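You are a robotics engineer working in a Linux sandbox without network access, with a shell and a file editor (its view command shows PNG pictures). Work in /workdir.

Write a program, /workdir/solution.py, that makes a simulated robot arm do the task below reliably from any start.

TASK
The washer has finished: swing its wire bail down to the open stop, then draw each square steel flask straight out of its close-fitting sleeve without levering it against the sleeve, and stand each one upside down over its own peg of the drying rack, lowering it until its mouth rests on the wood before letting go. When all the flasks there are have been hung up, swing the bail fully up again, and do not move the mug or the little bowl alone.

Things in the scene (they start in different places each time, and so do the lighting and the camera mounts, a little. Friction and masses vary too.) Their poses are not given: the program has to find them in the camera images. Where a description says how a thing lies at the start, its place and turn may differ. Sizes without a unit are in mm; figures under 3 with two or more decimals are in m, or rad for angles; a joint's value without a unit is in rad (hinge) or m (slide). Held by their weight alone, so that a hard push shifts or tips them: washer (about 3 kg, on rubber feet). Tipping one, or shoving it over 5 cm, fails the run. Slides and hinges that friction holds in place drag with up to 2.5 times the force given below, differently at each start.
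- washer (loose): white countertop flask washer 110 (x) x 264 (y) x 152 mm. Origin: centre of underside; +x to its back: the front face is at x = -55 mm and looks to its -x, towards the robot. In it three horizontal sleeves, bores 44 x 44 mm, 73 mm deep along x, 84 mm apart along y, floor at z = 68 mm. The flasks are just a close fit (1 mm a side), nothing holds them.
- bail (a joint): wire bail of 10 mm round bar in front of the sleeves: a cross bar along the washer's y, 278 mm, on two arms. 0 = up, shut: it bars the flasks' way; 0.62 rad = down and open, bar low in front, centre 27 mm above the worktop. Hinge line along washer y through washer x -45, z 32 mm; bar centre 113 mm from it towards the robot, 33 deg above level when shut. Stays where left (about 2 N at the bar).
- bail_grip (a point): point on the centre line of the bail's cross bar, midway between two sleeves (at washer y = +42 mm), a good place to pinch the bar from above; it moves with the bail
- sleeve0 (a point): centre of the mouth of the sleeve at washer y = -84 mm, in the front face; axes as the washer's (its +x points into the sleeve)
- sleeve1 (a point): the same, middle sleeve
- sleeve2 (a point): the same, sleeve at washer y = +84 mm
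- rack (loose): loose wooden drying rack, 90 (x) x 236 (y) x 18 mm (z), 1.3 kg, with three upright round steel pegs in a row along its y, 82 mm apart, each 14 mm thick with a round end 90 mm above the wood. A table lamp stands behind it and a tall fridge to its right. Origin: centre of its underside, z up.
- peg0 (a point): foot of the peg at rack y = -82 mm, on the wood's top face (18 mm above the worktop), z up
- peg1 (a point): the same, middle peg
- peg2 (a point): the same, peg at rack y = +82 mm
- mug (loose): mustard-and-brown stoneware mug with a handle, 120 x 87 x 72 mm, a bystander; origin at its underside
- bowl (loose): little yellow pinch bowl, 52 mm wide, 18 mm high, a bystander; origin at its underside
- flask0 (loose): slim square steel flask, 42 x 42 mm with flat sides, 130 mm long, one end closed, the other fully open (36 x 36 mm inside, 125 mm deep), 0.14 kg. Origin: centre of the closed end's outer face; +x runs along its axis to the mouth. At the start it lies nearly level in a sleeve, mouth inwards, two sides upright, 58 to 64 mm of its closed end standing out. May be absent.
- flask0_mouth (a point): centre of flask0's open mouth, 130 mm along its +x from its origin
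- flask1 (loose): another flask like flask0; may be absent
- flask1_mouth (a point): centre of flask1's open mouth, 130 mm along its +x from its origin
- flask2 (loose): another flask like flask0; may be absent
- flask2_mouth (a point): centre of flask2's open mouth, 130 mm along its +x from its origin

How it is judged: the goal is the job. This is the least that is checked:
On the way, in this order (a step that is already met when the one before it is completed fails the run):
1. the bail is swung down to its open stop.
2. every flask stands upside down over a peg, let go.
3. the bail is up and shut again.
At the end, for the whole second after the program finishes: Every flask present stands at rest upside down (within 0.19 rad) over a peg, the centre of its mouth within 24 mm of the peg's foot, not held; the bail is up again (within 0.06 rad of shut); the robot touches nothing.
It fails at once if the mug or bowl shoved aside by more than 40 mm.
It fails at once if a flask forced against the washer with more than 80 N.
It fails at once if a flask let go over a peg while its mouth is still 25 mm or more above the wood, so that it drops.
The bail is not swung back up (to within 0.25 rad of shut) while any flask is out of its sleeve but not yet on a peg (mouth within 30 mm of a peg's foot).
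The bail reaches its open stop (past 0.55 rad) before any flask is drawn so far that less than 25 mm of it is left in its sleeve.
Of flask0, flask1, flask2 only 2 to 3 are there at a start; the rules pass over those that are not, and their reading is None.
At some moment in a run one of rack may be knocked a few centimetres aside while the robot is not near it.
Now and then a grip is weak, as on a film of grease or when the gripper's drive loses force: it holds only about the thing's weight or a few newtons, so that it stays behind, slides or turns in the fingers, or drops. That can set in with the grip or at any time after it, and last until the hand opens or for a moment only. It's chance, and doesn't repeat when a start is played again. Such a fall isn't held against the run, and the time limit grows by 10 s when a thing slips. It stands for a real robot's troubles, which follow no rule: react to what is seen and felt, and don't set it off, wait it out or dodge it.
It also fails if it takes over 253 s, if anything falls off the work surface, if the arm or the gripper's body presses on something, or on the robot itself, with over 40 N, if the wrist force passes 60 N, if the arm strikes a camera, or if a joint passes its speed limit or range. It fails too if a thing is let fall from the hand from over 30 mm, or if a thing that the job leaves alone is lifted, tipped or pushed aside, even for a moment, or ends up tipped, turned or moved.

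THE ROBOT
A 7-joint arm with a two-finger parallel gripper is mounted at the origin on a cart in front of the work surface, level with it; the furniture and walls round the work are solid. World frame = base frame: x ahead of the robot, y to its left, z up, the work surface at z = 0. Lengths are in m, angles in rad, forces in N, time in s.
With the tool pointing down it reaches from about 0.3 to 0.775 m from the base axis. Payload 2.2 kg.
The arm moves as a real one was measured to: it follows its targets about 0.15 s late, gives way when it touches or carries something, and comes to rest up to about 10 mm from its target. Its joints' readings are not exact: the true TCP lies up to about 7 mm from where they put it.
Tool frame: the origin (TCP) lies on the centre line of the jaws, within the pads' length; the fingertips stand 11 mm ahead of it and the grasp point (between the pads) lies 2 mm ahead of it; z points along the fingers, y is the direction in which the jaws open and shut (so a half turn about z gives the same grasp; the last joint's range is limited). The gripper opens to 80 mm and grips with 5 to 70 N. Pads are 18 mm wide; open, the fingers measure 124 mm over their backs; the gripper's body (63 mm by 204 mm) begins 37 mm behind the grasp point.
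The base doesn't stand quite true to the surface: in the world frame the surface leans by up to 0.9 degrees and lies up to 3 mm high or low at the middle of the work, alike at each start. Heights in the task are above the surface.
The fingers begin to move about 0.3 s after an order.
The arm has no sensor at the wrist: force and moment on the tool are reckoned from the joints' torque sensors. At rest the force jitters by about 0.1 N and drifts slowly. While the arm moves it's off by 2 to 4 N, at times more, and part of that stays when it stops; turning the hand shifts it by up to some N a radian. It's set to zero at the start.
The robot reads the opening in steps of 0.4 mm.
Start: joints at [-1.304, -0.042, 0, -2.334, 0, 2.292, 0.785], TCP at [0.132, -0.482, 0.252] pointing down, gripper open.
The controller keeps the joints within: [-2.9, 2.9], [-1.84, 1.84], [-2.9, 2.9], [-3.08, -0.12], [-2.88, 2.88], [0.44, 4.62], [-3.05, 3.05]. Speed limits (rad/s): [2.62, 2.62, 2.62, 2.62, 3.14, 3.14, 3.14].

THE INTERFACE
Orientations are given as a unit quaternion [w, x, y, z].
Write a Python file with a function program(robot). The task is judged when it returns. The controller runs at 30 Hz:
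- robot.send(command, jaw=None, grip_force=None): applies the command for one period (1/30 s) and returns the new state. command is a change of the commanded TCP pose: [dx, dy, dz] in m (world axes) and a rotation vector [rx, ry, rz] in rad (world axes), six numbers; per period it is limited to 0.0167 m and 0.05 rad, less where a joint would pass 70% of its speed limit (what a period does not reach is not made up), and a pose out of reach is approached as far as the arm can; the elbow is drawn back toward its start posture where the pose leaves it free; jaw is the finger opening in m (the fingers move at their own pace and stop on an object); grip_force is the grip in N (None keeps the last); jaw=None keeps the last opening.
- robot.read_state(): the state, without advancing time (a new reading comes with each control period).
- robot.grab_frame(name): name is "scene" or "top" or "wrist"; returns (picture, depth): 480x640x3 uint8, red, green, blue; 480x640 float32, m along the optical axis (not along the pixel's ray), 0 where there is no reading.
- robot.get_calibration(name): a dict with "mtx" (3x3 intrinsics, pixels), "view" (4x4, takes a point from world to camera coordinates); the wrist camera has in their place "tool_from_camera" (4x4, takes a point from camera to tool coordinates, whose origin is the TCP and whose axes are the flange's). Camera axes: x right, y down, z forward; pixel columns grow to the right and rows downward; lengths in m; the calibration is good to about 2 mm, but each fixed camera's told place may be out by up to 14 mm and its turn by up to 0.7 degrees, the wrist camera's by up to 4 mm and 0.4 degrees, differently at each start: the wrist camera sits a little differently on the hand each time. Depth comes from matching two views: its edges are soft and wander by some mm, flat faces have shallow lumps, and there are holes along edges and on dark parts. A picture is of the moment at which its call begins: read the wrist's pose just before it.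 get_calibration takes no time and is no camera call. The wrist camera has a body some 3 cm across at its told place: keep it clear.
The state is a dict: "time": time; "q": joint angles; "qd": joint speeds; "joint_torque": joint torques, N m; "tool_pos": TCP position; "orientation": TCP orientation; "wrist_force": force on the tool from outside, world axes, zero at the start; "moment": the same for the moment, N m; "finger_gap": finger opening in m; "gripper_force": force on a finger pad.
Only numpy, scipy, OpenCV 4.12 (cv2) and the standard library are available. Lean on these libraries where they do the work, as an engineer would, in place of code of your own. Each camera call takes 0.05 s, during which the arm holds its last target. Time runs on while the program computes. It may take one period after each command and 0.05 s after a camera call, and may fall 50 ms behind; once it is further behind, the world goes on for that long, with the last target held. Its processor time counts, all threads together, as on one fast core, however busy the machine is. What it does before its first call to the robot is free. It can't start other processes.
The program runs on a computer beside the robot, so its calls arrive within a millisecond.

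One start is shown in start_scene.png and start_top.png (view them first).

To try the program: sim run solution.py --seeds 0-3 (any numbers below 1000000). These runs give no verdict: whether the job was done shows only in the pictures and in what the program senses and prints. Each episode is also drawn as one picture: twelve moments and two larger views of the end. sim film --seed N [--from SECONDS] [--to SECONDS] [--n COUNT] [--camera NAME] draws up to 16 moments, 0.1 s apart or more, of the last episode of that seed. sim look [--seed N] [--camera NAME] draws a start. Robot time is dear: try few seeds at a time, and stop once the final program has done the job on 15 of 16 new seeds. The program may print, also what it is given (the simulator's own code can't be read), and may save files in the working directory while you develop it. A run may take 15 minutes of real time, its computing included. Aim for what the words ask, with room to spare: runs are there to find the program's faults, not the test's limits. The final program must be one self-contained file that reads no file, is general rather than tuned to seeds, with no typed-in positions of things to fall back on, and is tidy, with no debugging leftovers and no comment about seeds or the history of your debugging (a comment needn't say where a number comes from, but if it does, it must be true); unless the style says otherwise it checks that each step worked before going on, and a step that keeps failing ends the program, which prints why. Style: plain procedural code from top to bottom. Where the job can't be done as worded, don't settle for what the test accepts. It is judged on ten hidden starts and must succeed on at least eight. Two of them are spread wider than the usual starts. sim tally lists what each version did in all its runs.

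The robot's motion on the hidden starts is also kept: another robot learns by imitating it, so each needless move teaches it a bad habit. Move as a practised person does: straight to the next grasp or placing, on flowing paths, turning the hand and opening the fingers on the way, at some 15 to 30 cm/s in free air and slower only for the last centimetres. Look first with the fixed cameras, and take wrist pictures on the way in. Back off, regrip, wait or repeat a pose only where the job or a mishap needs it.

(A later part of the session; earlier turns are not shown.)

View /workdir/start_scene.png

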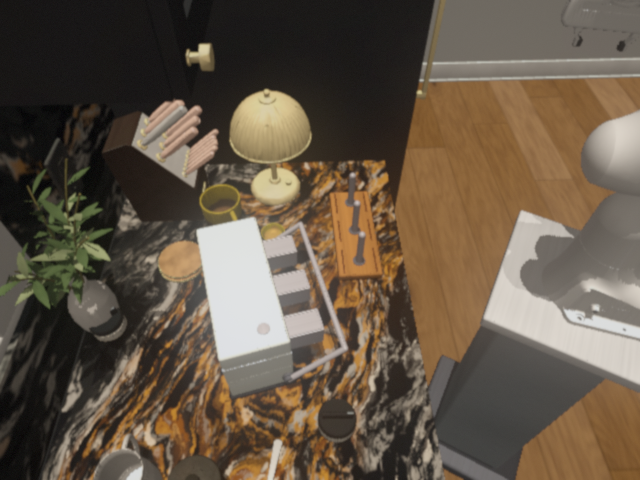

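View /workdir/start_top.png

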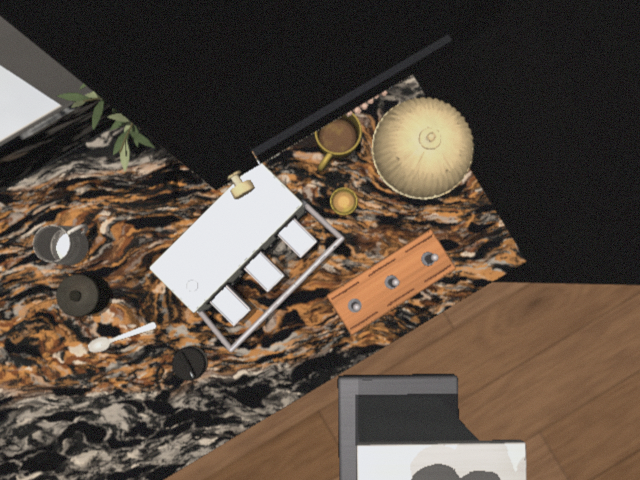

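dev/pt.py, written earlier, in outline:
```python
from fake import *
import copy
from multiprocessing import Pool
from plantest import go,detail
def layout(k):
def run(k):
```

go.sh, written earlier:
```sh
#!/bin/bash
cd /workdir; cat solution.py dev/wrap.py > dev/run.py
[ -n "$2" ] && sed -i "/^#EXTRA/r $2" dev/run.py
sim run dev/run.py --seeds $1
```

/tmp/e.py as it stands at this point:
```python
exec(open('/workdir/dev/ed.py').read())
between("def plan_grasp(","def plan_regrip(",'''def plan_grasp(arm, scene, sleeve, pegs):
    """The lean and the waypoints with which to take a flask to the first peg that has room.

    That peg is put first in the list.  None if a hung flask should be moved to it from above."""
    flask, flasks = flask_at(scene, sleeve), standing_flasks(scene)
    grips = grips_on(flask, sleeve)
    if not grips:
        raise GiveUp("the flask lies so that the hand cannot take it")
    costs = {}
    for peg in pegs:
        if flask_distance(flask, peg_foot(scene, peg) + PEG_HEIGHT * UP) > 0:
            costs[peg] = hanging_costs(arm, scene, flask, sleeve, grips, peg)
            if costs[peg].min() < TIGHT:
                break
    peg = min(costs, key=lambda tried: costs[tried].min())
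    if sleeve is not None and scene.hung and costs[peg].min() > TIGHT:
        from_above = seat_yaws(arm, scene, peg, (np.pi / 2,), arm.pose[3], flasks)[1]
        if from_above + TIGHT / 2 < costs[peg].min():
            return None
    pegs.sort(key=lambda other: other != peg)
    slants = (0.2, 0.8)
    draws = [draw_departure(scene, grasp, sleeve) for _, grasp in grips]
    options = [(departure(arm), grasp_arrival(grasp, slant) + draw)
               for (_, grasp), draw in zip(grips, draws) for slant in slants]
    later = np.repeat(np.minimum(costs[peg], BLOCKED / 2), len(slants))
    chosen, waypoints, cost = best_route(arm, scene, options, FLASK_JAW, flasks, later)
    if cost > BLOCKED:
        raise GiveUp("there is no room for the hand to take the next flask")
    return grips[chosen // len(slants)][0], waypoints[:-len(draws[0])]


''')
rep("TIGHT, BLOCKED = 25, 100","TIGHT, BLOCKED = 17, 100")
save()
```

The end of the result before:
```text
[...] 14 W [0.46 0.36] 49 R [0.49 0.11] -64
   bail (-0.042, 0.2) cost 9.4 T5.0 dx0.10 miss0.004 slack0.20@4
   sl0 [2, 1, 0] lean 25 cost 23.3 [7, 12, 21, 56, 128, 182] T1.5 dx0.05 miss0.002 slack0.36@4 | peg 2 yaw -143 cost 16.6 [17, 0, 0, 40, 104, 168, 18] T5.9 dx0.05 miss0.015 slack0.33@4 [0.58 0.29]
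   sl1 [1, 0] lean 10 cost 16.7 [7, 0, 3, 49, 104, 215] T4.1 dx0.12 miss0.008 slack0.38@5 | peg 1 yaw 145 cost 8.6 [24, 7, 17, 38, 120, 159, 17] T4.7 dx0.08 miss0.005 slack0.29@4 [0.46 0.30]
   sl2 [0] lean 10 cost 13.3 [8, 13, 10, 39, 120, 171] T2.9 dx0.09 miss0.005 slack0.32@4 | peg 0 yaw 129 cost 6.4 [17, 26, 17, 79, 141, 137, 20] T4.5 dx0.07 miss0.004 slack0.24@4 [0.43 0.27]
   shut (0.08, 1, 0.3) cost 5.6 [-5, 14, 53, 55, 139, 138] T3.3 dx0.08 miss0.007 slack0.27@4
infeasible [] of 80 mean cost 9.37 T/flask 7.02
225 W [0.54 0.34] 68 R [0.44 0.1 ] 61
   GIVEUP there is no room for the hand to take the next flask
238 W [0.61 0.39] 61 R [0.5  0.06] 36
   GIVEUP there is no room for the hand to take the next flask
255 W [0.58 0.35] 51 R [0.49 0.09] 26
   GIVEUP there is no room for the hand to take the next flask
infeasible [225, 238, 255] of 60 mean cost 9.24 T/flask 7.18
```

```bash
cd /workdir && cat > /tmp/e.py <<'E'
exec(open('/workdir/dev/ed.py').read())
between("def plan_grasp(","def plan_regrip(",'''def plan_grasp(arm, scene, sleeve, pegs):
    """The lean and the waypoints with which to take a flask to the first peg that has room.

    That peg is put first in the list.  None if a hung flask should be moved to it from above."""
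    flask, flasks = flask_at(scene, sleeve), standing_flasks(scene)
    grips = grips_on(flask, sleeve)
    if not grips:
        raise GiveUp("the flask lies so that the hand cannot take it")
    slants = (0.2, 0.8)
    draws = [draw_departure(scene, grasp, sleeve) for _, grasp in grips]
    options = [(departure(arm), grasp_arrival(grasp, slant) + draw)
               for (_, grasp), draw in zip(grips, draws) for slant in slants]
    plans = []
    for peg in pegs:
        if flask_distance(flask, peg_foot(scene, peg) + PEG_HEIGHT * UP) < 0:
            continue
        later = np.minimum(hanging_costs(arm, scene, flask, sleeve, grips, peg), BLOCKED / 2)
        chosen, waypoints, cost = best_route(arm, scene, options, FLASK_JAW, flasks,
                                             np.repeat(later, len(slants)))
        grip = chosen // len(slants)
        plans.append((cost, later[grip], peg, grips[grip][0], waypoints[:-len(draws[grip])]))
        if later[grip] < TIGHT:
            break
    cost, hanging, peg, lean, waypoints = min(plans, key=lambda plan: plan[0])
    if cost > BLOCKED:
        raise GiveUp("there is no room for the hand to take the next flask")
    if sleeve is not None and scene.hung and hanging > TIGHT:
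        from_above = seat_yaws(arm, scene, peg, (np.pi / 2,), arm.pose[3], flasks)[1]
        if from_above < hanging - TIGHT / 2:
            return None
    pegs.sort(key=lambda other: other != peg)
    return lean, waypoints


''')
rep("TIGHT, BLOCKED = 17, 100","TIGHT, BLOCKED = 14, 100")
save()
E
python3 /tmp/e.py; export OMP_NUM_THREADS=1; python3 dev/pt.py "range(300,324)" 21 | cut -c1-220;  python3 dev/pt.py "range(120)" 19.9 | cut -c1-220
cat > dev/t18.py <<'E'
from pt import *
for k in (225,238,255):
    arm,sc=layout(k); sc.bail=.62; s=min(sc.sleeved)
    for lean,g in S.grips_on(S.flask_at(sc,s),s)[::2]:
        T=S.hand_frames(S.spline(np.array(S.draw_departure(sc,g,s)),3)); B=np.vstack(S.hand_balls(arm,.064)); C=S.ball_centres(T,B)
        a=S.clutter_distance(sc,C)-B[:,3]; b=S.things_distance(sc,C,[])-B[:,3]; print(k,np.degrees(lean),'clutter %.0f'%(a.min()*1e3),C.reshape(-1,3)[a.argmin()],'things %.0f'%(b.min()*1e3),C.reshape(-1,3)[b.argmin()])
E
python3 dev/t18.py
```

```text
infeasible [] of 24 mean cost 11.07 T/flask 8.68
14 W [0.46 0.36] 49 R [0.49 0.11] -64
   bail (-0.042, 0.2) cost 9.4 T5.0 dx0.10 miss0.004 slack0.20@4
   sl0 [2, 1, 0] lean 17 cost 11.3 [7, 12, 16, 56, 128, 182] T1.3 dx0.08 miss0.000 slack0.36@4 | peg 1 yaw 145 cost 7.3 [25, 12, 29, 38, 182, 172, 17] T4.6 dx0.07 miss0.005 slack0.36@4 [1.52 0.42]
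   sl1 [0, 2] lean 10 cost 13.3 [7, 13, 10, 43, 194, 174] T2.9 dx0.11 miss0.005 slack0.37@4 | peg 0 yaw 129 cost 6.5 [17, 23, 17, 53, 124, 137, 20] T4.5 dx0.09 miss0.004 slack0.29@4 [0.75 0.43]
   RELAY
   slNone [2, 0] lean 90 cost 11.7 [7, 19, 43, 58, 124, 146] T2.7 dx0.19 miss0.004 slack0.41@4 | peg 2 yaw 127 cost 5.3 [10, 19, 42, 41, 121, 204, 21] T3.8 dx0.20 miss0.000 slack0.42@4 [1.02 0.40]
   sl2 [0] lean 10 cost 13.1 [6, 13, 10, 46, 121, 201] T2.2 dx0.11 miss0.002 slack0.41@4 | peg 0 yaw 129 cost 6.5 [17, 26, 17, 79, 141, 137, 20] T4.5 dx0.07 miss0.004 slack0.24@4 [0.67 0.42]
   shut (0.08, 1, 0.3) cost 5.6 [-5, 14, 53, 55, 139, 138] T3.3 dx0.08 miss0.007 slack0.27@4
38 W [0.49 0.31] 45 R [0.51 0.01] 31
   bail (0.042, 0.1) cost 10.9 T5.1 dx0.10 miss0.004 slack0.21@4
   sl0 [0, 1, 2] lean 10 cost 20.0 [7, 13, 10, 48, 139, 174] T1.5 dx0.10 miss0.000 slack0.34@4 | peg 0 yaw 157 cost 9.5 [8, 5, 16, 28, 109, 167, 18] T5.0 dx0.12 miss0.009 slack0.20@5 [0.69 0.29]
   sl1 [1, 2] lean 10 cost 16.5 [7, 13, 10, 35, 116, 180] T3.2 dx0.11 miss0.010 slack0.20@5 | peg 1 yaw 157 cost 8.8 [25, 5, 16, 40, 169, 137, 18] T4.9 dx0.09 miss0.008 slack0.29@4 [0.53 0.34]
   sl2 [2] lean 10 cost 14.3 [8, 13, 10, 48, 151, 146] T3.2 dx0.09 miss0.009 slack0.31@4 | peg 2 yaw 141 cost 6.8 [25, 25, 16, 48, 131, 138, 18] T4.7 dx0.07 miss0.005 slack0.23@4 [0.46 0.28]
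   shut (0.08, 1, 0.3) cost 5.6 [-5, 14, 53, 49, 131, 135] T3.3 dx0.08 miss0.006 slack0.25@4
infeasible [] of 120 mean cost 9.30 T/flask 7.01
225 10.0 clutter -35 [0.62 0.11 0.17] things 11 [0.61 0.27 0.19]
225 25.0 clutter -35 [0.61 0.09 0.16] things 25 [0.6  0.25 0.2 ]
225 41.0 clutter -37 [0.58 0.06 0.18] things 26 [0.47 0.13 0.15]
238 10.0 clutter -20 [0.66 0.13 0.17] things 10 [0.66 0.32 0.19]
238 25.0 clutter -25 [0.64 0.13 0.17] things 24 [0.65 0.29 0.2 ]
238 41.0 clutter -27 [0.61 0.11 0.18] things 35 [0.67 0.25 0.09]
255 10.0 clutter -7 [0.6  0.13 0.17] things 9 [0.62 0.26 0.18]
255 25.0 clutter -10 [0.6  0.1  0.18] things 11 [0.46 0.18 0.13]
255 41.0 clutter -2 [0.56 0.08 0.16] things -3 [0.45 0.17 0.12]
```

```bash
cd /workdir && wc -l solution.py && cat dev/go.sh && sed -n 1,520p solution.py
```

```bash
cd /workdir && sed -n 520,1060p solution.py
```

```bash
cd /workdir && sed -n 1060,1600p solution.py
```

```text
1551 solution.py
#!/bin/bash
cd /workdir; cat solution.py dev/wrap.py > dev/run.py
[ -n "$2" ] && sed -i "/^#EXTRA/r $2" dev/run.py
sim run dev/run.py --seeds $1
"""Unload the flask washer: bail down, every flask upside down on a peg, bail up again.

A hand pose is (x, y, z, yaw, pitch, roll): all angles zero is the tool pointing down with its
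camera towards +x, and positive pitch points the fingers forward.  A waypoint is a pose followed
by a speed limit.  Things are 4x4 frames, with the origins the task gives them: the washer, the rack
and loose flasks (out of their sleeves and yet to be picked up) in the world, sleeved flasks in the
washer's frame, hung ones in the rack's.  A loose flask's sleeve is None.
"""
from functools import cache
from itertools import permutations
from types import SimpleNamespace

import cv2
import numpy as np
from scipy import interpolate, ndimage, optimize
from scipy.spatial import cKDTree
from scipy.spatial.transform import Rotation

# The things.
WASHER_SIZE = np.array([0.110, 0.264, 0.152])
FRONT_X = -0.055
SLEEVE_Y = (-0.084, 0.0, 0.084)
SLEEVE_Z = 0.089
HINGE = np.array([-0.045, 0.0, 0.032])
BAIL_REACH, BAIL_HALF_WIDTH, BAR_RADIUS = 0.113, 0.139, 0.005
BAIL_SHUT_RISE, BAIL_OPEN = np.radians(33), 0.62
RACK_SIZE = np.array([0.090, 0.236, 0.018])
PEG_Y = (-0.082, 0.0, 0.082)
PEG_HEIGHT, PEG_RADIUS = 0.090, 0.007
FLASK_SIZE = np.array([0.130, 0.042, 0.042])
STANDING_OUT = 0.061
UP = np.array([0.0, 0.0, 1.0])

# The robot: per joint the link offset, the link length and the quarter turns of twist.
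LINKS = ((0, 0.333, 0), (0, 0, -1), (0, 0.316, 1), (0.0825, 0, 1),
         (-0.0825, 0.384, -1), (0, 0, 1), (0.088, 0, 1))
TOOL_LENGTH = 0.2082
JOINT_LOW = np.array([-2.9, -1.84, -2.9, -3.08, -2.88, 0.44, -3.05])
JOINT_HIGH = np.array([2.9, 1.84, 2.9, -0.12, 2.88, 4.62, 3.05])
JOINT_SPEED = 0.52 * np.array([2.62, 2.62, 2.62, 2.62, 3.14, 3.14, 3.14])
START_POSTURE = np.array([-1.304, -0.042, 0, -2.334, 0, 2.292, 0.785])
POSTURE_PULL = 0.6 * np.array([0, 1, 1, 1, 1, 1, 0])
PERIOD = 1 / 30
FINGERTIP, PAD_FACE, PAD_LEDGE, FLANGE_BACK = 0.011, 0.008, -0.0075, 0.1012
FOREARM_BALLS = np.array([(0, 0, 0, 0.060), (0, 0.070, 0, 0.055), (0, 0.075, -0.10, 0.045),
                          (0, 0.03, -0.19, 0.060), (0, 0, -0.27, 0.065), (0.08, 0, -0.384, 0.10)])

# How the arm follows its target, fitted to recorded moves: a delay, then a spring, a damper and
# a mass, each as seven terms at the joints and two (shift, turn) at the flange, and dry friction.
ARM_DELAYS = np.linspace(0.08, 0.125, 4)
ARM_SPRING = ((42, 50, 50, 9.6, 54, 20, 7.4), (820, 14.6))
ARM_DAMPER = ((3.5, 8.4, 4.2, 4.3, 4.8, 1.3, 0.87), (30.5, 1.64))
ARM_MASS = ((0.63, 0.63, 0.63, 0, 0, 0, 0), (4.6, 0))
ARM_FRICTION = np.array([1.7, 1.7, 0.6, 0.74, 1.3, 0.7, 0.28])

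# The work area, as a grid of room to move in and as a map of heights.
GRID_CELL, GRID_CORNER, GRID_SHAPE = 0.01, (0.1, -0.5, 0.0), np.array([85, 130, 70])
MAP_CELL, MAP_CORNER, MAP_SHAPE = 0.004, np.array([0.1, -0.45]), np.array([200, 300])
MAP_CELLS = MAP_CORNER + MAP_CELL * np.moveaxis(np.indices(MAP_SHAPE), 0, -1)

# How the job is done.
FAST, BRISK, SLOW, CREEP, TURN_RATE = 0.28, 0.14, 0.07, 0.03, 1.25
ACCELERATION, TURN_ACCELERATION = 1.0, 3.5
FLASK_JAW, BAR_JAW = 0.064, 0.036
FLASK_GRIP, BAR_GRIP = 60, 18
GRIP_INSET = 0.017  # of the grasp point from the flask's closed end
LEANS = np.radians([10, 17, 25, 33, 41])  # of the fingers towards the mouth of a sleeved flask
PEG_MISS = 0.022  # a shift of the rack that would leave the peg outside the flask
BUMP_FORCE = 15
TIGHT, BLOCKED = 14, 100  # costs above which a route is avoided, and cannot be taken
TRIES = 4
DETOURS = [(rise, out, turned) for rise in (0.0, -1.0, 0.05, 0.11) for out in (0.0, -0.06, 0.08)
           for turned in (0.5, 0.25, 0.75)]


class GiveUp(Exception):
    """A step cannot be done; the message says why."""


# ---------------------------------------------------------------- geometry

def frame(position, yaw=0.0, dip=0.0):
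    """Frame whose x axis has this heading and dips this far below level."""
    result = np.eye(4)
    result[:3, :3] = Rotation.from_euler("ZY", [yaw, dip]).as_matrix()
    result[:3, 3] = position
    return result


def heading(thing):
    return np.arctan2(thing[1, 0], thing[0, 0])


def wrapped(angle):
    return (angle + np.pi) % (2 * np.pi) - np.pi


def to_world(thing, points):
    return np.asarray(points) @ thing[:3, :3].T + thing[:3, 3]


def to_local(thing, points):
    return (points - thing[:3, 3]) @ thing[:3, :3]


def hand_frames(poses):
    """Tool frames of any array of poses or waypoints."""
    turns = Rotation.from_euler("ZYX", (poses[..., 3:6] * [1, -1, 1]).reshape(-1, 3))
    result = np.tile(np.eye(4), poses.shape[:-1] + (1, 1))
    result[..., :3, :3] = turns.as_matrix().reshape(poses.shape[:-1] + (3, 3)) * [1, -1, -1]
    result[..., :3, 3] = poses[..., :3]
    return result


def hand_pose(tool, near_yaw):
    """Pose of a tool frame, with its yaw within half a turn of near_yaw."""
    yaw, dip, roll = Rotation.from_matrix(tool[:3, :3] * [1, -1, -1]).as_euler("ZYX")
    return np.r_[tool[:3, 3], near_yaw + wrapped(yaw - near_yaw), -dip, roll]


def difference(target, start):
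    """Shift and rotation vector, in world axes, that take one frame to another."""
    turn = Rotation.from_matrix(target[:3, :3] @ start[:3, :3].T)
    return np.r_[target[:3, 3] - start[:3, 3], turn.as_rotvec()]


def displaced(thing, change):
    result = thing.copy()
    result[:3, :3] = Rotation.from_rotvec(change[3:]).as_matrix() @ thing[:3, :3]
    result[:3, 3] += change[:3]
    return result


def box_distance(points, centre, size):
    """Signed distance of points from an axis-aligned box."""
    out = np.abs(points - centre) - np.asarray(size) / 2
    x, y, z = out[..., 0], out[..., 1], out[..., 2]
    outside = np.sqrt(np.maximum(x, 0) ** 2 + np.maximum(y, 0) ** 2 + np.maximum(z, 0) ** 2)
    return outside + np.minimum(np.maximum(np.maximum(x, y), z), 0)


def rod_distance(points, start, end, radius):
    """Signed distance of points from a round-ended rod."""
    along = np.subtract(end, start)
    share = np.clip((points - start) @ along / (along @ along), 0, 1)
    return np.linalg.norm(points - start - share[..., None] * along, axis=-1) - radius


def bar_centre(angle, y=0.0):
    """A point on the centre line of the bail's cross bar, in the washer's frame."""
    rise = BAIL_SHUT_RISE - angle
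    return HINGE + [-BAIL_REACH * np.cos(rise), y, BAIL_REACH * np.sin(rise)]


def bail_distance(washer, angle, points):
    local = to_local(washer, points)
    local[..., 1] = np.abs(local[..., 1])
    corner = bar_centre(angle, BAIL_HALF_WIDTH)
    return np.minimum(rod_distance(local, bar_centre(angle), corner, BAR_RADIUS),
                      rod_distance(local, HINGE + [0, BAIL_HALF_WIDTH, 0], corner, BAR_RADIUS))


def washer_distance(washer, points):
    return box_distance(to_local(washer, points), WASHER_SIZE / 2 * UP, WASHER_SIZE)


def flask_distance(flask, points):
    return box_distance(to_local(flask, points), FLASK_SIZE * [0.5, 0, 0], FLASK_SIZE)


def rack_distance(rack, points):
    local = to_local(rack, points)
    wood = box_distance(local, RACK_SIZE / 2 * UP, RACK_SIZE)
    local[..., 1] -= np.clip(np.round(local[..., 1] / PEG_Y[2]), -1, 1) * PEG_Y[2]
    top = (RACK_SIZE[2] + PEG_HEIGHT - PEG_RADIUS) * UP
    return np.minimum(wood, rod_distance(local, PEG_RADIUS * UP, top, PEG_RADIUS))


def peg_foot(scene, peg):
    return to_world(scene.rack, [0, PEG_Y[peg], RACK_SIZE[2]])


def standing_flasks(scene):
    """Frames of all the flasks whose place is known and that are not in the hand."""
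    sleeved = [scene.washer @ flask for flask in scene.sleeved.values()]
    return sleeved + [scene.rack @ flask for flask in scene.hung.values()] + scene.loose


def other_flasks(scene, flask):
    return [other for other in standing_flasks(scene) if not np.allclose(other, flask)]


def ground_height(scene, points):
    return points[..., :2] @ scene.ground[:2] + scene.ground[2]


def height_above_ground(scene, points):
    return points[..., 2] - ground_height(scene, points)


def clutter_distance(scene, points):
    """Distance of points from the furniture and the bystanders."""
    cells = np.round((points - scene.grid_origin) / GRID_CELL).astype(int)
    return scene.grid[tuple(np.moveaxis(np.clip(cells, 0, GRID_SHAPE - 1), -1, 0))]


def things_distance(scene, points, flasks, bail=True):
    """Distance of points from the washer, the rack, the given flasks and the bail."""
    distances = [washer_distance(scene.washer, points), rack_distance(scene.rack, points)]
    distances += [flask_distance(flask, points) for flask in flasks]
    if bail:
        distances.append(bail_distance(scene.washer, scene.bail, points))
    return np.min(distances, axis=0)


# ---------------------------------------------------------------- a model of the arm

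def link_frames(joints):
    """Frames of the seven links and the tool, for each row of joint angles."""
    frames = np.zeros((len(joints), 8, 4, 4))
    frames[:, :, 3, 3] = 1
    offset, length, twist = np.array(LINKS + ((0, TOOL_LENGTH, 0),)).T
    angles = np.c_[joints, np.full(len(joints), -np.pi / 4)]
    cos, sin, flat, zero = np.cos(angles), np.sin(angles), 1 - np.abs(twist), 0 * angles
    frames[:, :, 0] = np.stack([cos, -sin, zero, zero + offset], -1)
    frames[:, :, 1] = np.stack([sin * flat, cos * flat, zero - twist, zero - length * twist], -1)
    frames[:, :, 2] = np.stack([sin * twist, cos * twist, zero + flat, zero + length * flat], -1)
    for link in range(1, 8):
        frames[:, link] = frames[:, link - 1] @ frames[:, link]
    return frames


def jacobians(frames, back=0.0):
    """Jacobians of the point this far behind the TCP, for each set of link frames."""
    axes, tool = frames[:, :7, :3, 2], frames[:, 7:, :3]
    levers = tool[..., 3] - back * tool[..., 2] - frames[:, :7, :3, 3]
    return np.concatenate([np.cross(axes, levers), axes], 2).transpose(0, 2, 1)


def joint_changes(jacobian, motion, drift):
    """The controller's joint changes for a tool motion, with the drift of its spare freedom."""
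    columns, drift = jacobian.transpose(0, 2, 1), drift[..., None]
    rest = np.linalg.solve(jacobian @ columns + 1e-4 * np.eye(6), motion[..., None] - jacobian @ drift)
    return (drift + columns @ rest)[..., 0]


def spline(waypoints, per_span):
    """Smooth path that leaves and arrives along the end legs and rounds the corners between."""
    spans = waypoints.shape[-2] - 2
    knots = np.r_[0, 0, np.arange(spans + 1), spans, spans]
    curve = interpolate.BSpline(knots, waypoints, 2, axis=waypoints.ndim - 2)
    return curve(np.linspace(0, spans, spans * per_span + 1))


def predict(joints, paths):
    """What the controller would make of each path: joints, seconds per step, dexterity, shortfall."""
    steps = np.diff(paths, axis=1)
    bends = np.gradient(steps, axis=1)
    seconds = np.max([np.linalg.norm(steps[..., :3], axis=2) / paths[:, 1:, 6],
                      np.linalg.norm(steps[..., 3:6], axis=2) / TURN_RATE,
                      np.sqrt(np.linalg.norm(bends[..., :3], axis=2) / ACCELERATION),
                      np.sqrt(np.linalg.norm(bends[..., 3:6], axis=2) / TURN_ACCELERATION)], axis=0)
    targets = hand_frames(paths)
    joints = np.broadcast_to(joints, (len(paths), 7))
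    track, squares, misses = [joints], [], []
    for k in range(1, paths.shape[1]):
        for pull in (seconds[:, k - 1, None] * POSTURE_PULL, 0):
            frames = link_frames(joints)
            jacobian, tool = jacobians(frames), frames[:, 7]
            turn = targets[:, k, :3, :3] @ tool[:, :3, :3].transpose(0, 2, 1)
            error = np.c_[targets[:, k, :3, 3] - tool[:, :3, 3],
                          (turn[:, [2, 0, 1], [1, 2, 0]] - turn[:, [1, 2, 0], [2, 0, 1]]) / 2]
            change = joint_changes(jacobian, error, pull * (START_POSTURE - joints))
            joints = np.clip(joints + change, JOINT_LOW, JOINT_HIGH)
        track.append(joints)
        squares.append(jacobian @ jacobian.transpose(0, 2, 1))
        misses.append(np.linalg.norm(error, axis=1))
    track = np.stack(track, 1)
    seconds = np.maximum(seconds, (np.abs(np.diff(track, axis=1)) / JOINT_SPEED).max(2))
    dexterity = np.sqrt(np.abs(np.linalg.eigvalsh(np.stack(squares, 1))[..., 0])).min(1)
    return track, seconds, dexterity, np.max(misses, axis=0)


def hand_balls(arm, jaw):
    """The hand as balls (x, y, z, radius) in the tool frame: fingers, body, camera, wrist."""
    fingers = [(0, side * (jaw / 2 + out), z, radius) for side in (-1, 1)
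               for out, z, radius in ((0.007, 0.002, 0.009), (0.013, -0.021, 0.011))]
    body = [(x, y, -0.050, 0.015) for x in (-0.015, 0.015) for y in np.linspace(-0.087, 0.087, 9)]
    body += [(0, y, -0.078, 0.030) for y in np.linspace(-0.072, 0.072, 5)]
    camera = [(*arm.camera[:3, 3], 0.023), (*arm.camera[:3, 3] * [0.65, 1, 1], 0.018)]
    wrist = [(0, 0, -0.128, 0.046), (0, 0.055, -0.125, 0.032), (0, 0, -0.170, 0.050),
             (0, 0, -0.210, 0.055), (0, 0, -0.250, 0.050)]
    return [np.array(part) for part in (fingers, body, camera, wrist)]


def ball_centres(frames, balls):
    return balls[:, :3] @ np.swapaxes(frames[..., :3, :3], -1, -2) + frames[..., None, :3, 3]


def room(scene, frames, balls, flasks, bail=True):
    """Least distance from anything around of the balls carried by each frame."""
    centres = ball_centres(frames, balls)
    distance = np.minimum(clutter_distance(scene, centres), height_above_ground(scene, centres))
    low = centres[..., 2] - balls[:, 3] < WASHER_SIZE[2] + 0.04
    distance[low] = np.minimum(distance[low], things_distance(scene, centres[low], flasks, bail))
    return (distance - balls[:, 3]).min(-1)


def crowding(clearance, wanted=0.025):
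    """Cost, in seconds, of passing this close to something."""
    overlap = np.clip(-clearance / 0.006, 0, 2)
    return 4 * np.clip(1 - clearance / wanted, 0, 1) ** 2 + BLOCKED * overlap ** 2


def hand_crowding(arm, scene, poses, jaw, flasks, bail=True):
    """Crowding of the hand along each row of poses."""
    tools = hand_frames(poses)
    return sum(crowding(room(scene, tools, balls, flasks, bail).min(-1), wanted)
               for balls, wanted in zip(hand_balls(arm, jaw), (0.012, 0.02, 0.025, 0.03)))


def route_costs(arm, scene, joints, routes, jaw, flasks, held=None, bail=True):
    """Cost of each route: its time, its awkward postures, and crowding past its straight first span."""
    paths = spline(routes, 8)
    track, seconds, dexterity, shortfall = predict(joints, paths)
    cost = seconds.sum(1) + hand_crowding(arm, scene, paths[:, 8::2], jaw, flasks, bail)
    forearm = link_frames(track[:, ::3].reshape(-1, 7))[:, 4].reshape(len(paths), -1, 4, 4)
    cost += crowding(room(scene, forearm, FOREARM_BALLS, flasks).min(1), 0.04)
    column = rod_distance(ball_centres(forearm, FOREARM_BALLS[:2]), 0 * UP, 0.33 * UP, 0.13)
    cost += crowding(column.min((1, 2)), 0.04)
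    if held is not None:
        balls = np.array([(x, 0, 0, 0.024) for x in np.linspace(0.02, 0.11, 4)])
        clearance = room(scene, hand_frames(paths) @ held[:, None], balls, flasks)
        cost += crowding(np.where(paths[..., 6] > BRISK, clearance, 1)[:, 8:].min(1), 0.02)
    slack = np.minimum(track - JOINT_LOW, JOINT_HIGH - track)[:, 3:].min((1, 2))
    cost += crowding(slack - 0.01, 0.2) + 8 * np.clip(1 - dexterity / 0.08, 0, None) ** 2
    return cost + BLOCKED * (shortfall > 0.06)


def waypoint(pose, speed, shift=(0, 0, 0)):
    return np.r_[pose[:3] + shift, pose[3:6], speed]


def route(leave, arrival, detour=DETOURS[0]):
    """Join two lists of waypoints by one that is raised, moved outward and partly turned."""
    rise, out, turned = detour
    first, last = leave[-1], arrival[0]
    middle = (first + last) / 2
    middle[:2] *= 1 + out / np.hypot(*middle[:2])
    middle[2] = max(middle[2], max(first[2], last[2]) + rise)
    middle[3] = first[3] + turned * (last[3] - first[3])
    middle[6] = FAST
    return np.array([*leave, middle, *arrival])


def best_route(arm, scene, options, jaw, flasks, extra=0.0, held=None, bail=True):
    """The cheapest way through one of the (departure, arrival) options: index, waypoints, cost."""
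    def costs(chosen, routes):
        return route_costs(arm, scene, arm.state["q"], routes, jaw, flasks,
                           None if held is None else held[chosen], bail) + extra[chosen]

    extra = np.broadcast_to(extra, len(options))
    chosen = np.arange(len(options))
    if len(options) > 2:
        chosen = np.argsort(costs(chosen, np.array([route(*option) for option in options])))[:2]
    routes = np.array([route(*options[k], detour) for k in chosen for detour in DETOURS])
    chosen = np.repeat(chosen, len(DETOURS))
    length = np.linalg.norm(np.diff(routes[..., :3], axis=1), axis=2).sum(1)
    cost = costs(chosen, routes) + 3 * length
    best = np.argmin(cost)
    return chosen[best], routes[best], cost[best]


# ---------------------------------------------------------------- moving

def tool_frame(state):
    result = np.eye(4)
    result[:3, :3] = Rotation.from_quat(state["orientation"], scalar_first=True).as_matrix()
    result[:3, 3] = state["tool_pos"]
    return result


def start_arm(robot):
    """Everything the program keeps about the arm and its commands."""
    state = robot.read_state()
    tool = tool_frame(state)
    return SimpleNamespace(
        robot=robot, state=state, pose=hand_pose(tool, 0.0), command=tool, times=[-np.inf], aims=[tool],
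        sag=np.zeros(6), rates=np.zeros(7), surge=np.zeros(7), rubbing=np.zeros(7),
        usual_force=np.zeros(3), jolts=[0.0], jaw=FLASK_JAW, grip=FLASK_GRIP, ordered=-np.inf,
        camera=np.array(robot.get_calibration("wrist")["tool_from_camera"]))


def lead(arm, target):
    """How far the command must run ahead of a moving target for the arm to stay on it."""
    def matrix(terms):
        return np.diag(terms[0]) + flange.T @ (np.repeat(terms[1], 3)[:, None] * flange)

    joints = np.array([arm.state["q"]])
    joints += joint_changes(jacobians(link_frames(joints)), difference(target, tool_frame(arm.state)),
                            0 * joints)
    frames = link_frames(joints)
    jacobian, flange = jacobians(frames), jacobians(frames, FLANGE_BACK)[0]
    velocity = difference(target, hand_frames(arm.pose)) / PERIOD
    rates = joint_changes(jacobian, velocity, POSTURE_PULL * (START_POSTURE - joints))[0]
    rates = arm.rates + 0.6 * (np.clip(rates, -2, 2) - arm.rates)
    arm.surge += 0.5 * ((rates - arm.rates) / PERIOD - arm.surge)
    arm.rubbing += (np.sign(rates) - arm.rubbing) * np.minimum(np.abs(rates) * PERIOD / 0.002, 0.5)
    arm.rates = rates
    torque = matrix(ARM_DAMPER) @ rates + matrix(ARM_MASS) @ arm.surge + ARM_FRICTION * arm.rubbing
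    return jacobian[0] @ np.linalg.solve(matrix(ARM_SPRING), torque)


def step(arm, pose, firm=True):
    """Command one period towards a pose; if firm, learn how far the arm falls short of it."""
    target = hand_frames(pose)
    aim = displaced(target, -arm.sag)
    change = difference(displaced(aim, lead(arm, target)), arm.command)
    change /= max(1, np.linalg.norm(change[:3]) / 0.0165, np.linalg.norm(change[3:]) / 0.0495)
    arm.usual_force += 0.04 * (force(arm) - arm.usual_force)
    arm.state = arm.robot.send(change, jaw=arm.jaw, grip_force=arm.grip)
    arm.jolts = [arm.jolts[-1], np.linalg.norm(force(arm) - arm.usual_force)]
    arm.pose, arm.command = pose[:6].copy(), displaced(arm.command, change)
    arm.times = [-np.inf, *arm.times[-6:], arm.state["time"] - PERIOD]
    arm.aims = [arm.aims[0], *arm.aims[-6:], aim]
    if firm:
        due = np.searchsorted(arm.times, arm.state["time"] - ARM_DELAYS) - 1
        expected = np.mean([arm.aims[k] for k in due], axis=0)
        arm.sag += 0.16 * (difference(tool_frame(arm.state), expected) - arm.sag)


def timed(arm, waypoints):
    """The waypoints' path as one pose per period, easing in and out of every change of speed."""
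    coarse = spline(waypoints, 8)
    seconds = predict(arm.state["q"], coarse[None])[1][0]
    path = spline(waypoints, 64)
    length = np.linalg.norm(np.diff(path[:, :6], axis=0) * [1, 1, 1, 0.2, 0.2, 0.2], axis=1)
    length = np.r_[0, np.cumsum(length + 1e-9)]
    clock = np.r_[0, np.cumsum(seconds + 1e-6)]
    progress = np.interp(np.arange(0, clock[-1] + PERIOD, PERIOD), clock, length[::8])
    window = np.hanning(14)[1:-1]
    progress = np.convolve(np.pad(progress, len(window) - 1, "edge"), window / window.sum(), "valid")
    return interpolate.interp1d(length, path, axis=0)(np.clip(progress, 0, length[-1]))


def force(arm):
    return np.array(arm.state["wrist_force"])


def miss(arm):
    """How far the hand is from the pose it was last asked for."""
    return difference(hand_frames(arm.pose), tool_frame(arm.state))


def settle(arm, tolerance=0.0015, periods=20):
    for _ in range(periods):
        error = miss(arm)
        if np.linalg.norm(error[:3]) < tolerance and np.linalg.norm(error[3:]) < 8 * tolerance:
            return
        step(arm, arm.pose)


def halt(arm, rise=0.0):
    """Take the pose the hand has now, raised by this much, as its target."""
    arm.pose = hand_pose(tool_frame(arm.state), arm.pose[3])
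    arm.pose[2] += rise
    for _ in range(3):
        step(arm, arm.pose, firm=False)


def bumped(arm):
    if np.mean(arm.jolts) < BUMP_FORCE:
        return False
    print("the hand met something; stopping")
    halt(arm)
    return True


def order_fingers(arm, jaw):
    arm.jaw, arm.ordered = jaw, arm.state["time"]
    step(arm, arm.pose, firm=False)


def wait_for_fingers(arm):
    """Hold still until the fingers have carried out their last order."""
    gaps = []
    while arm.state["time"] < arm.ordered + 2.0:
        step(arm, arm.pose, firm=False)
        gaps.append(arm.state["finger_gap"])
        if arm.state["time"] > arm.ordered + 0.5 and len(gaps) > 1 and np.ptp(gaps[-2:]) < 0.0002:
            return


def eased(shift, wanted):
    """One period's progress of a correction that is blended into a running path."""
    change = 0.25 * (wanted - shift)
    return shift + change / max(1, np.linalg.norm(change[:3]) / 0.003)


def departure(arm, rise=0.038, back=0.012):
    """Waypoints that take the hand straight up and back by this much, and then round a wide corner."""
    away = rise * UP - back * hand_frames(arm.pose)[:3, 2]
    corner = min(0.75, 0.03 / np.linalg.norm(away))
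    return [waypoint(arm.pose, BRISK), waypoint(arm.pose, BRISK + 0.04, (1 - corner) * away),
            waypoint(arm.pose, FAST, (1 + corner) * away)]


# ---------------------------------------------------------------- seeing

def depth_points(arm, name, stride, jump):
    """Camera-frame points of a new picture, without those smeared across depth edges."""
    depth = arm.robot.grab_frame(name)[1]
    spread = cv2.morphologyEx(depth, cv2.MORPH_GRADIENT, np.ones((3, 3), np.uint8))
    rows, columns = np.nonzero(((depth > 0) & (spread < jump * depth))[::stride, ::stride])
    pixels = np.c_[columns * stride, rows * stride, np.ones(len(rows))]
    rays = pixels @ np.linalg.inv(arm.robot.get_calibration(name)["mtx"]).T
    return rays * depth[rows * stride, columns * stride, None]


def wrist_points(arm, stride=4):
```

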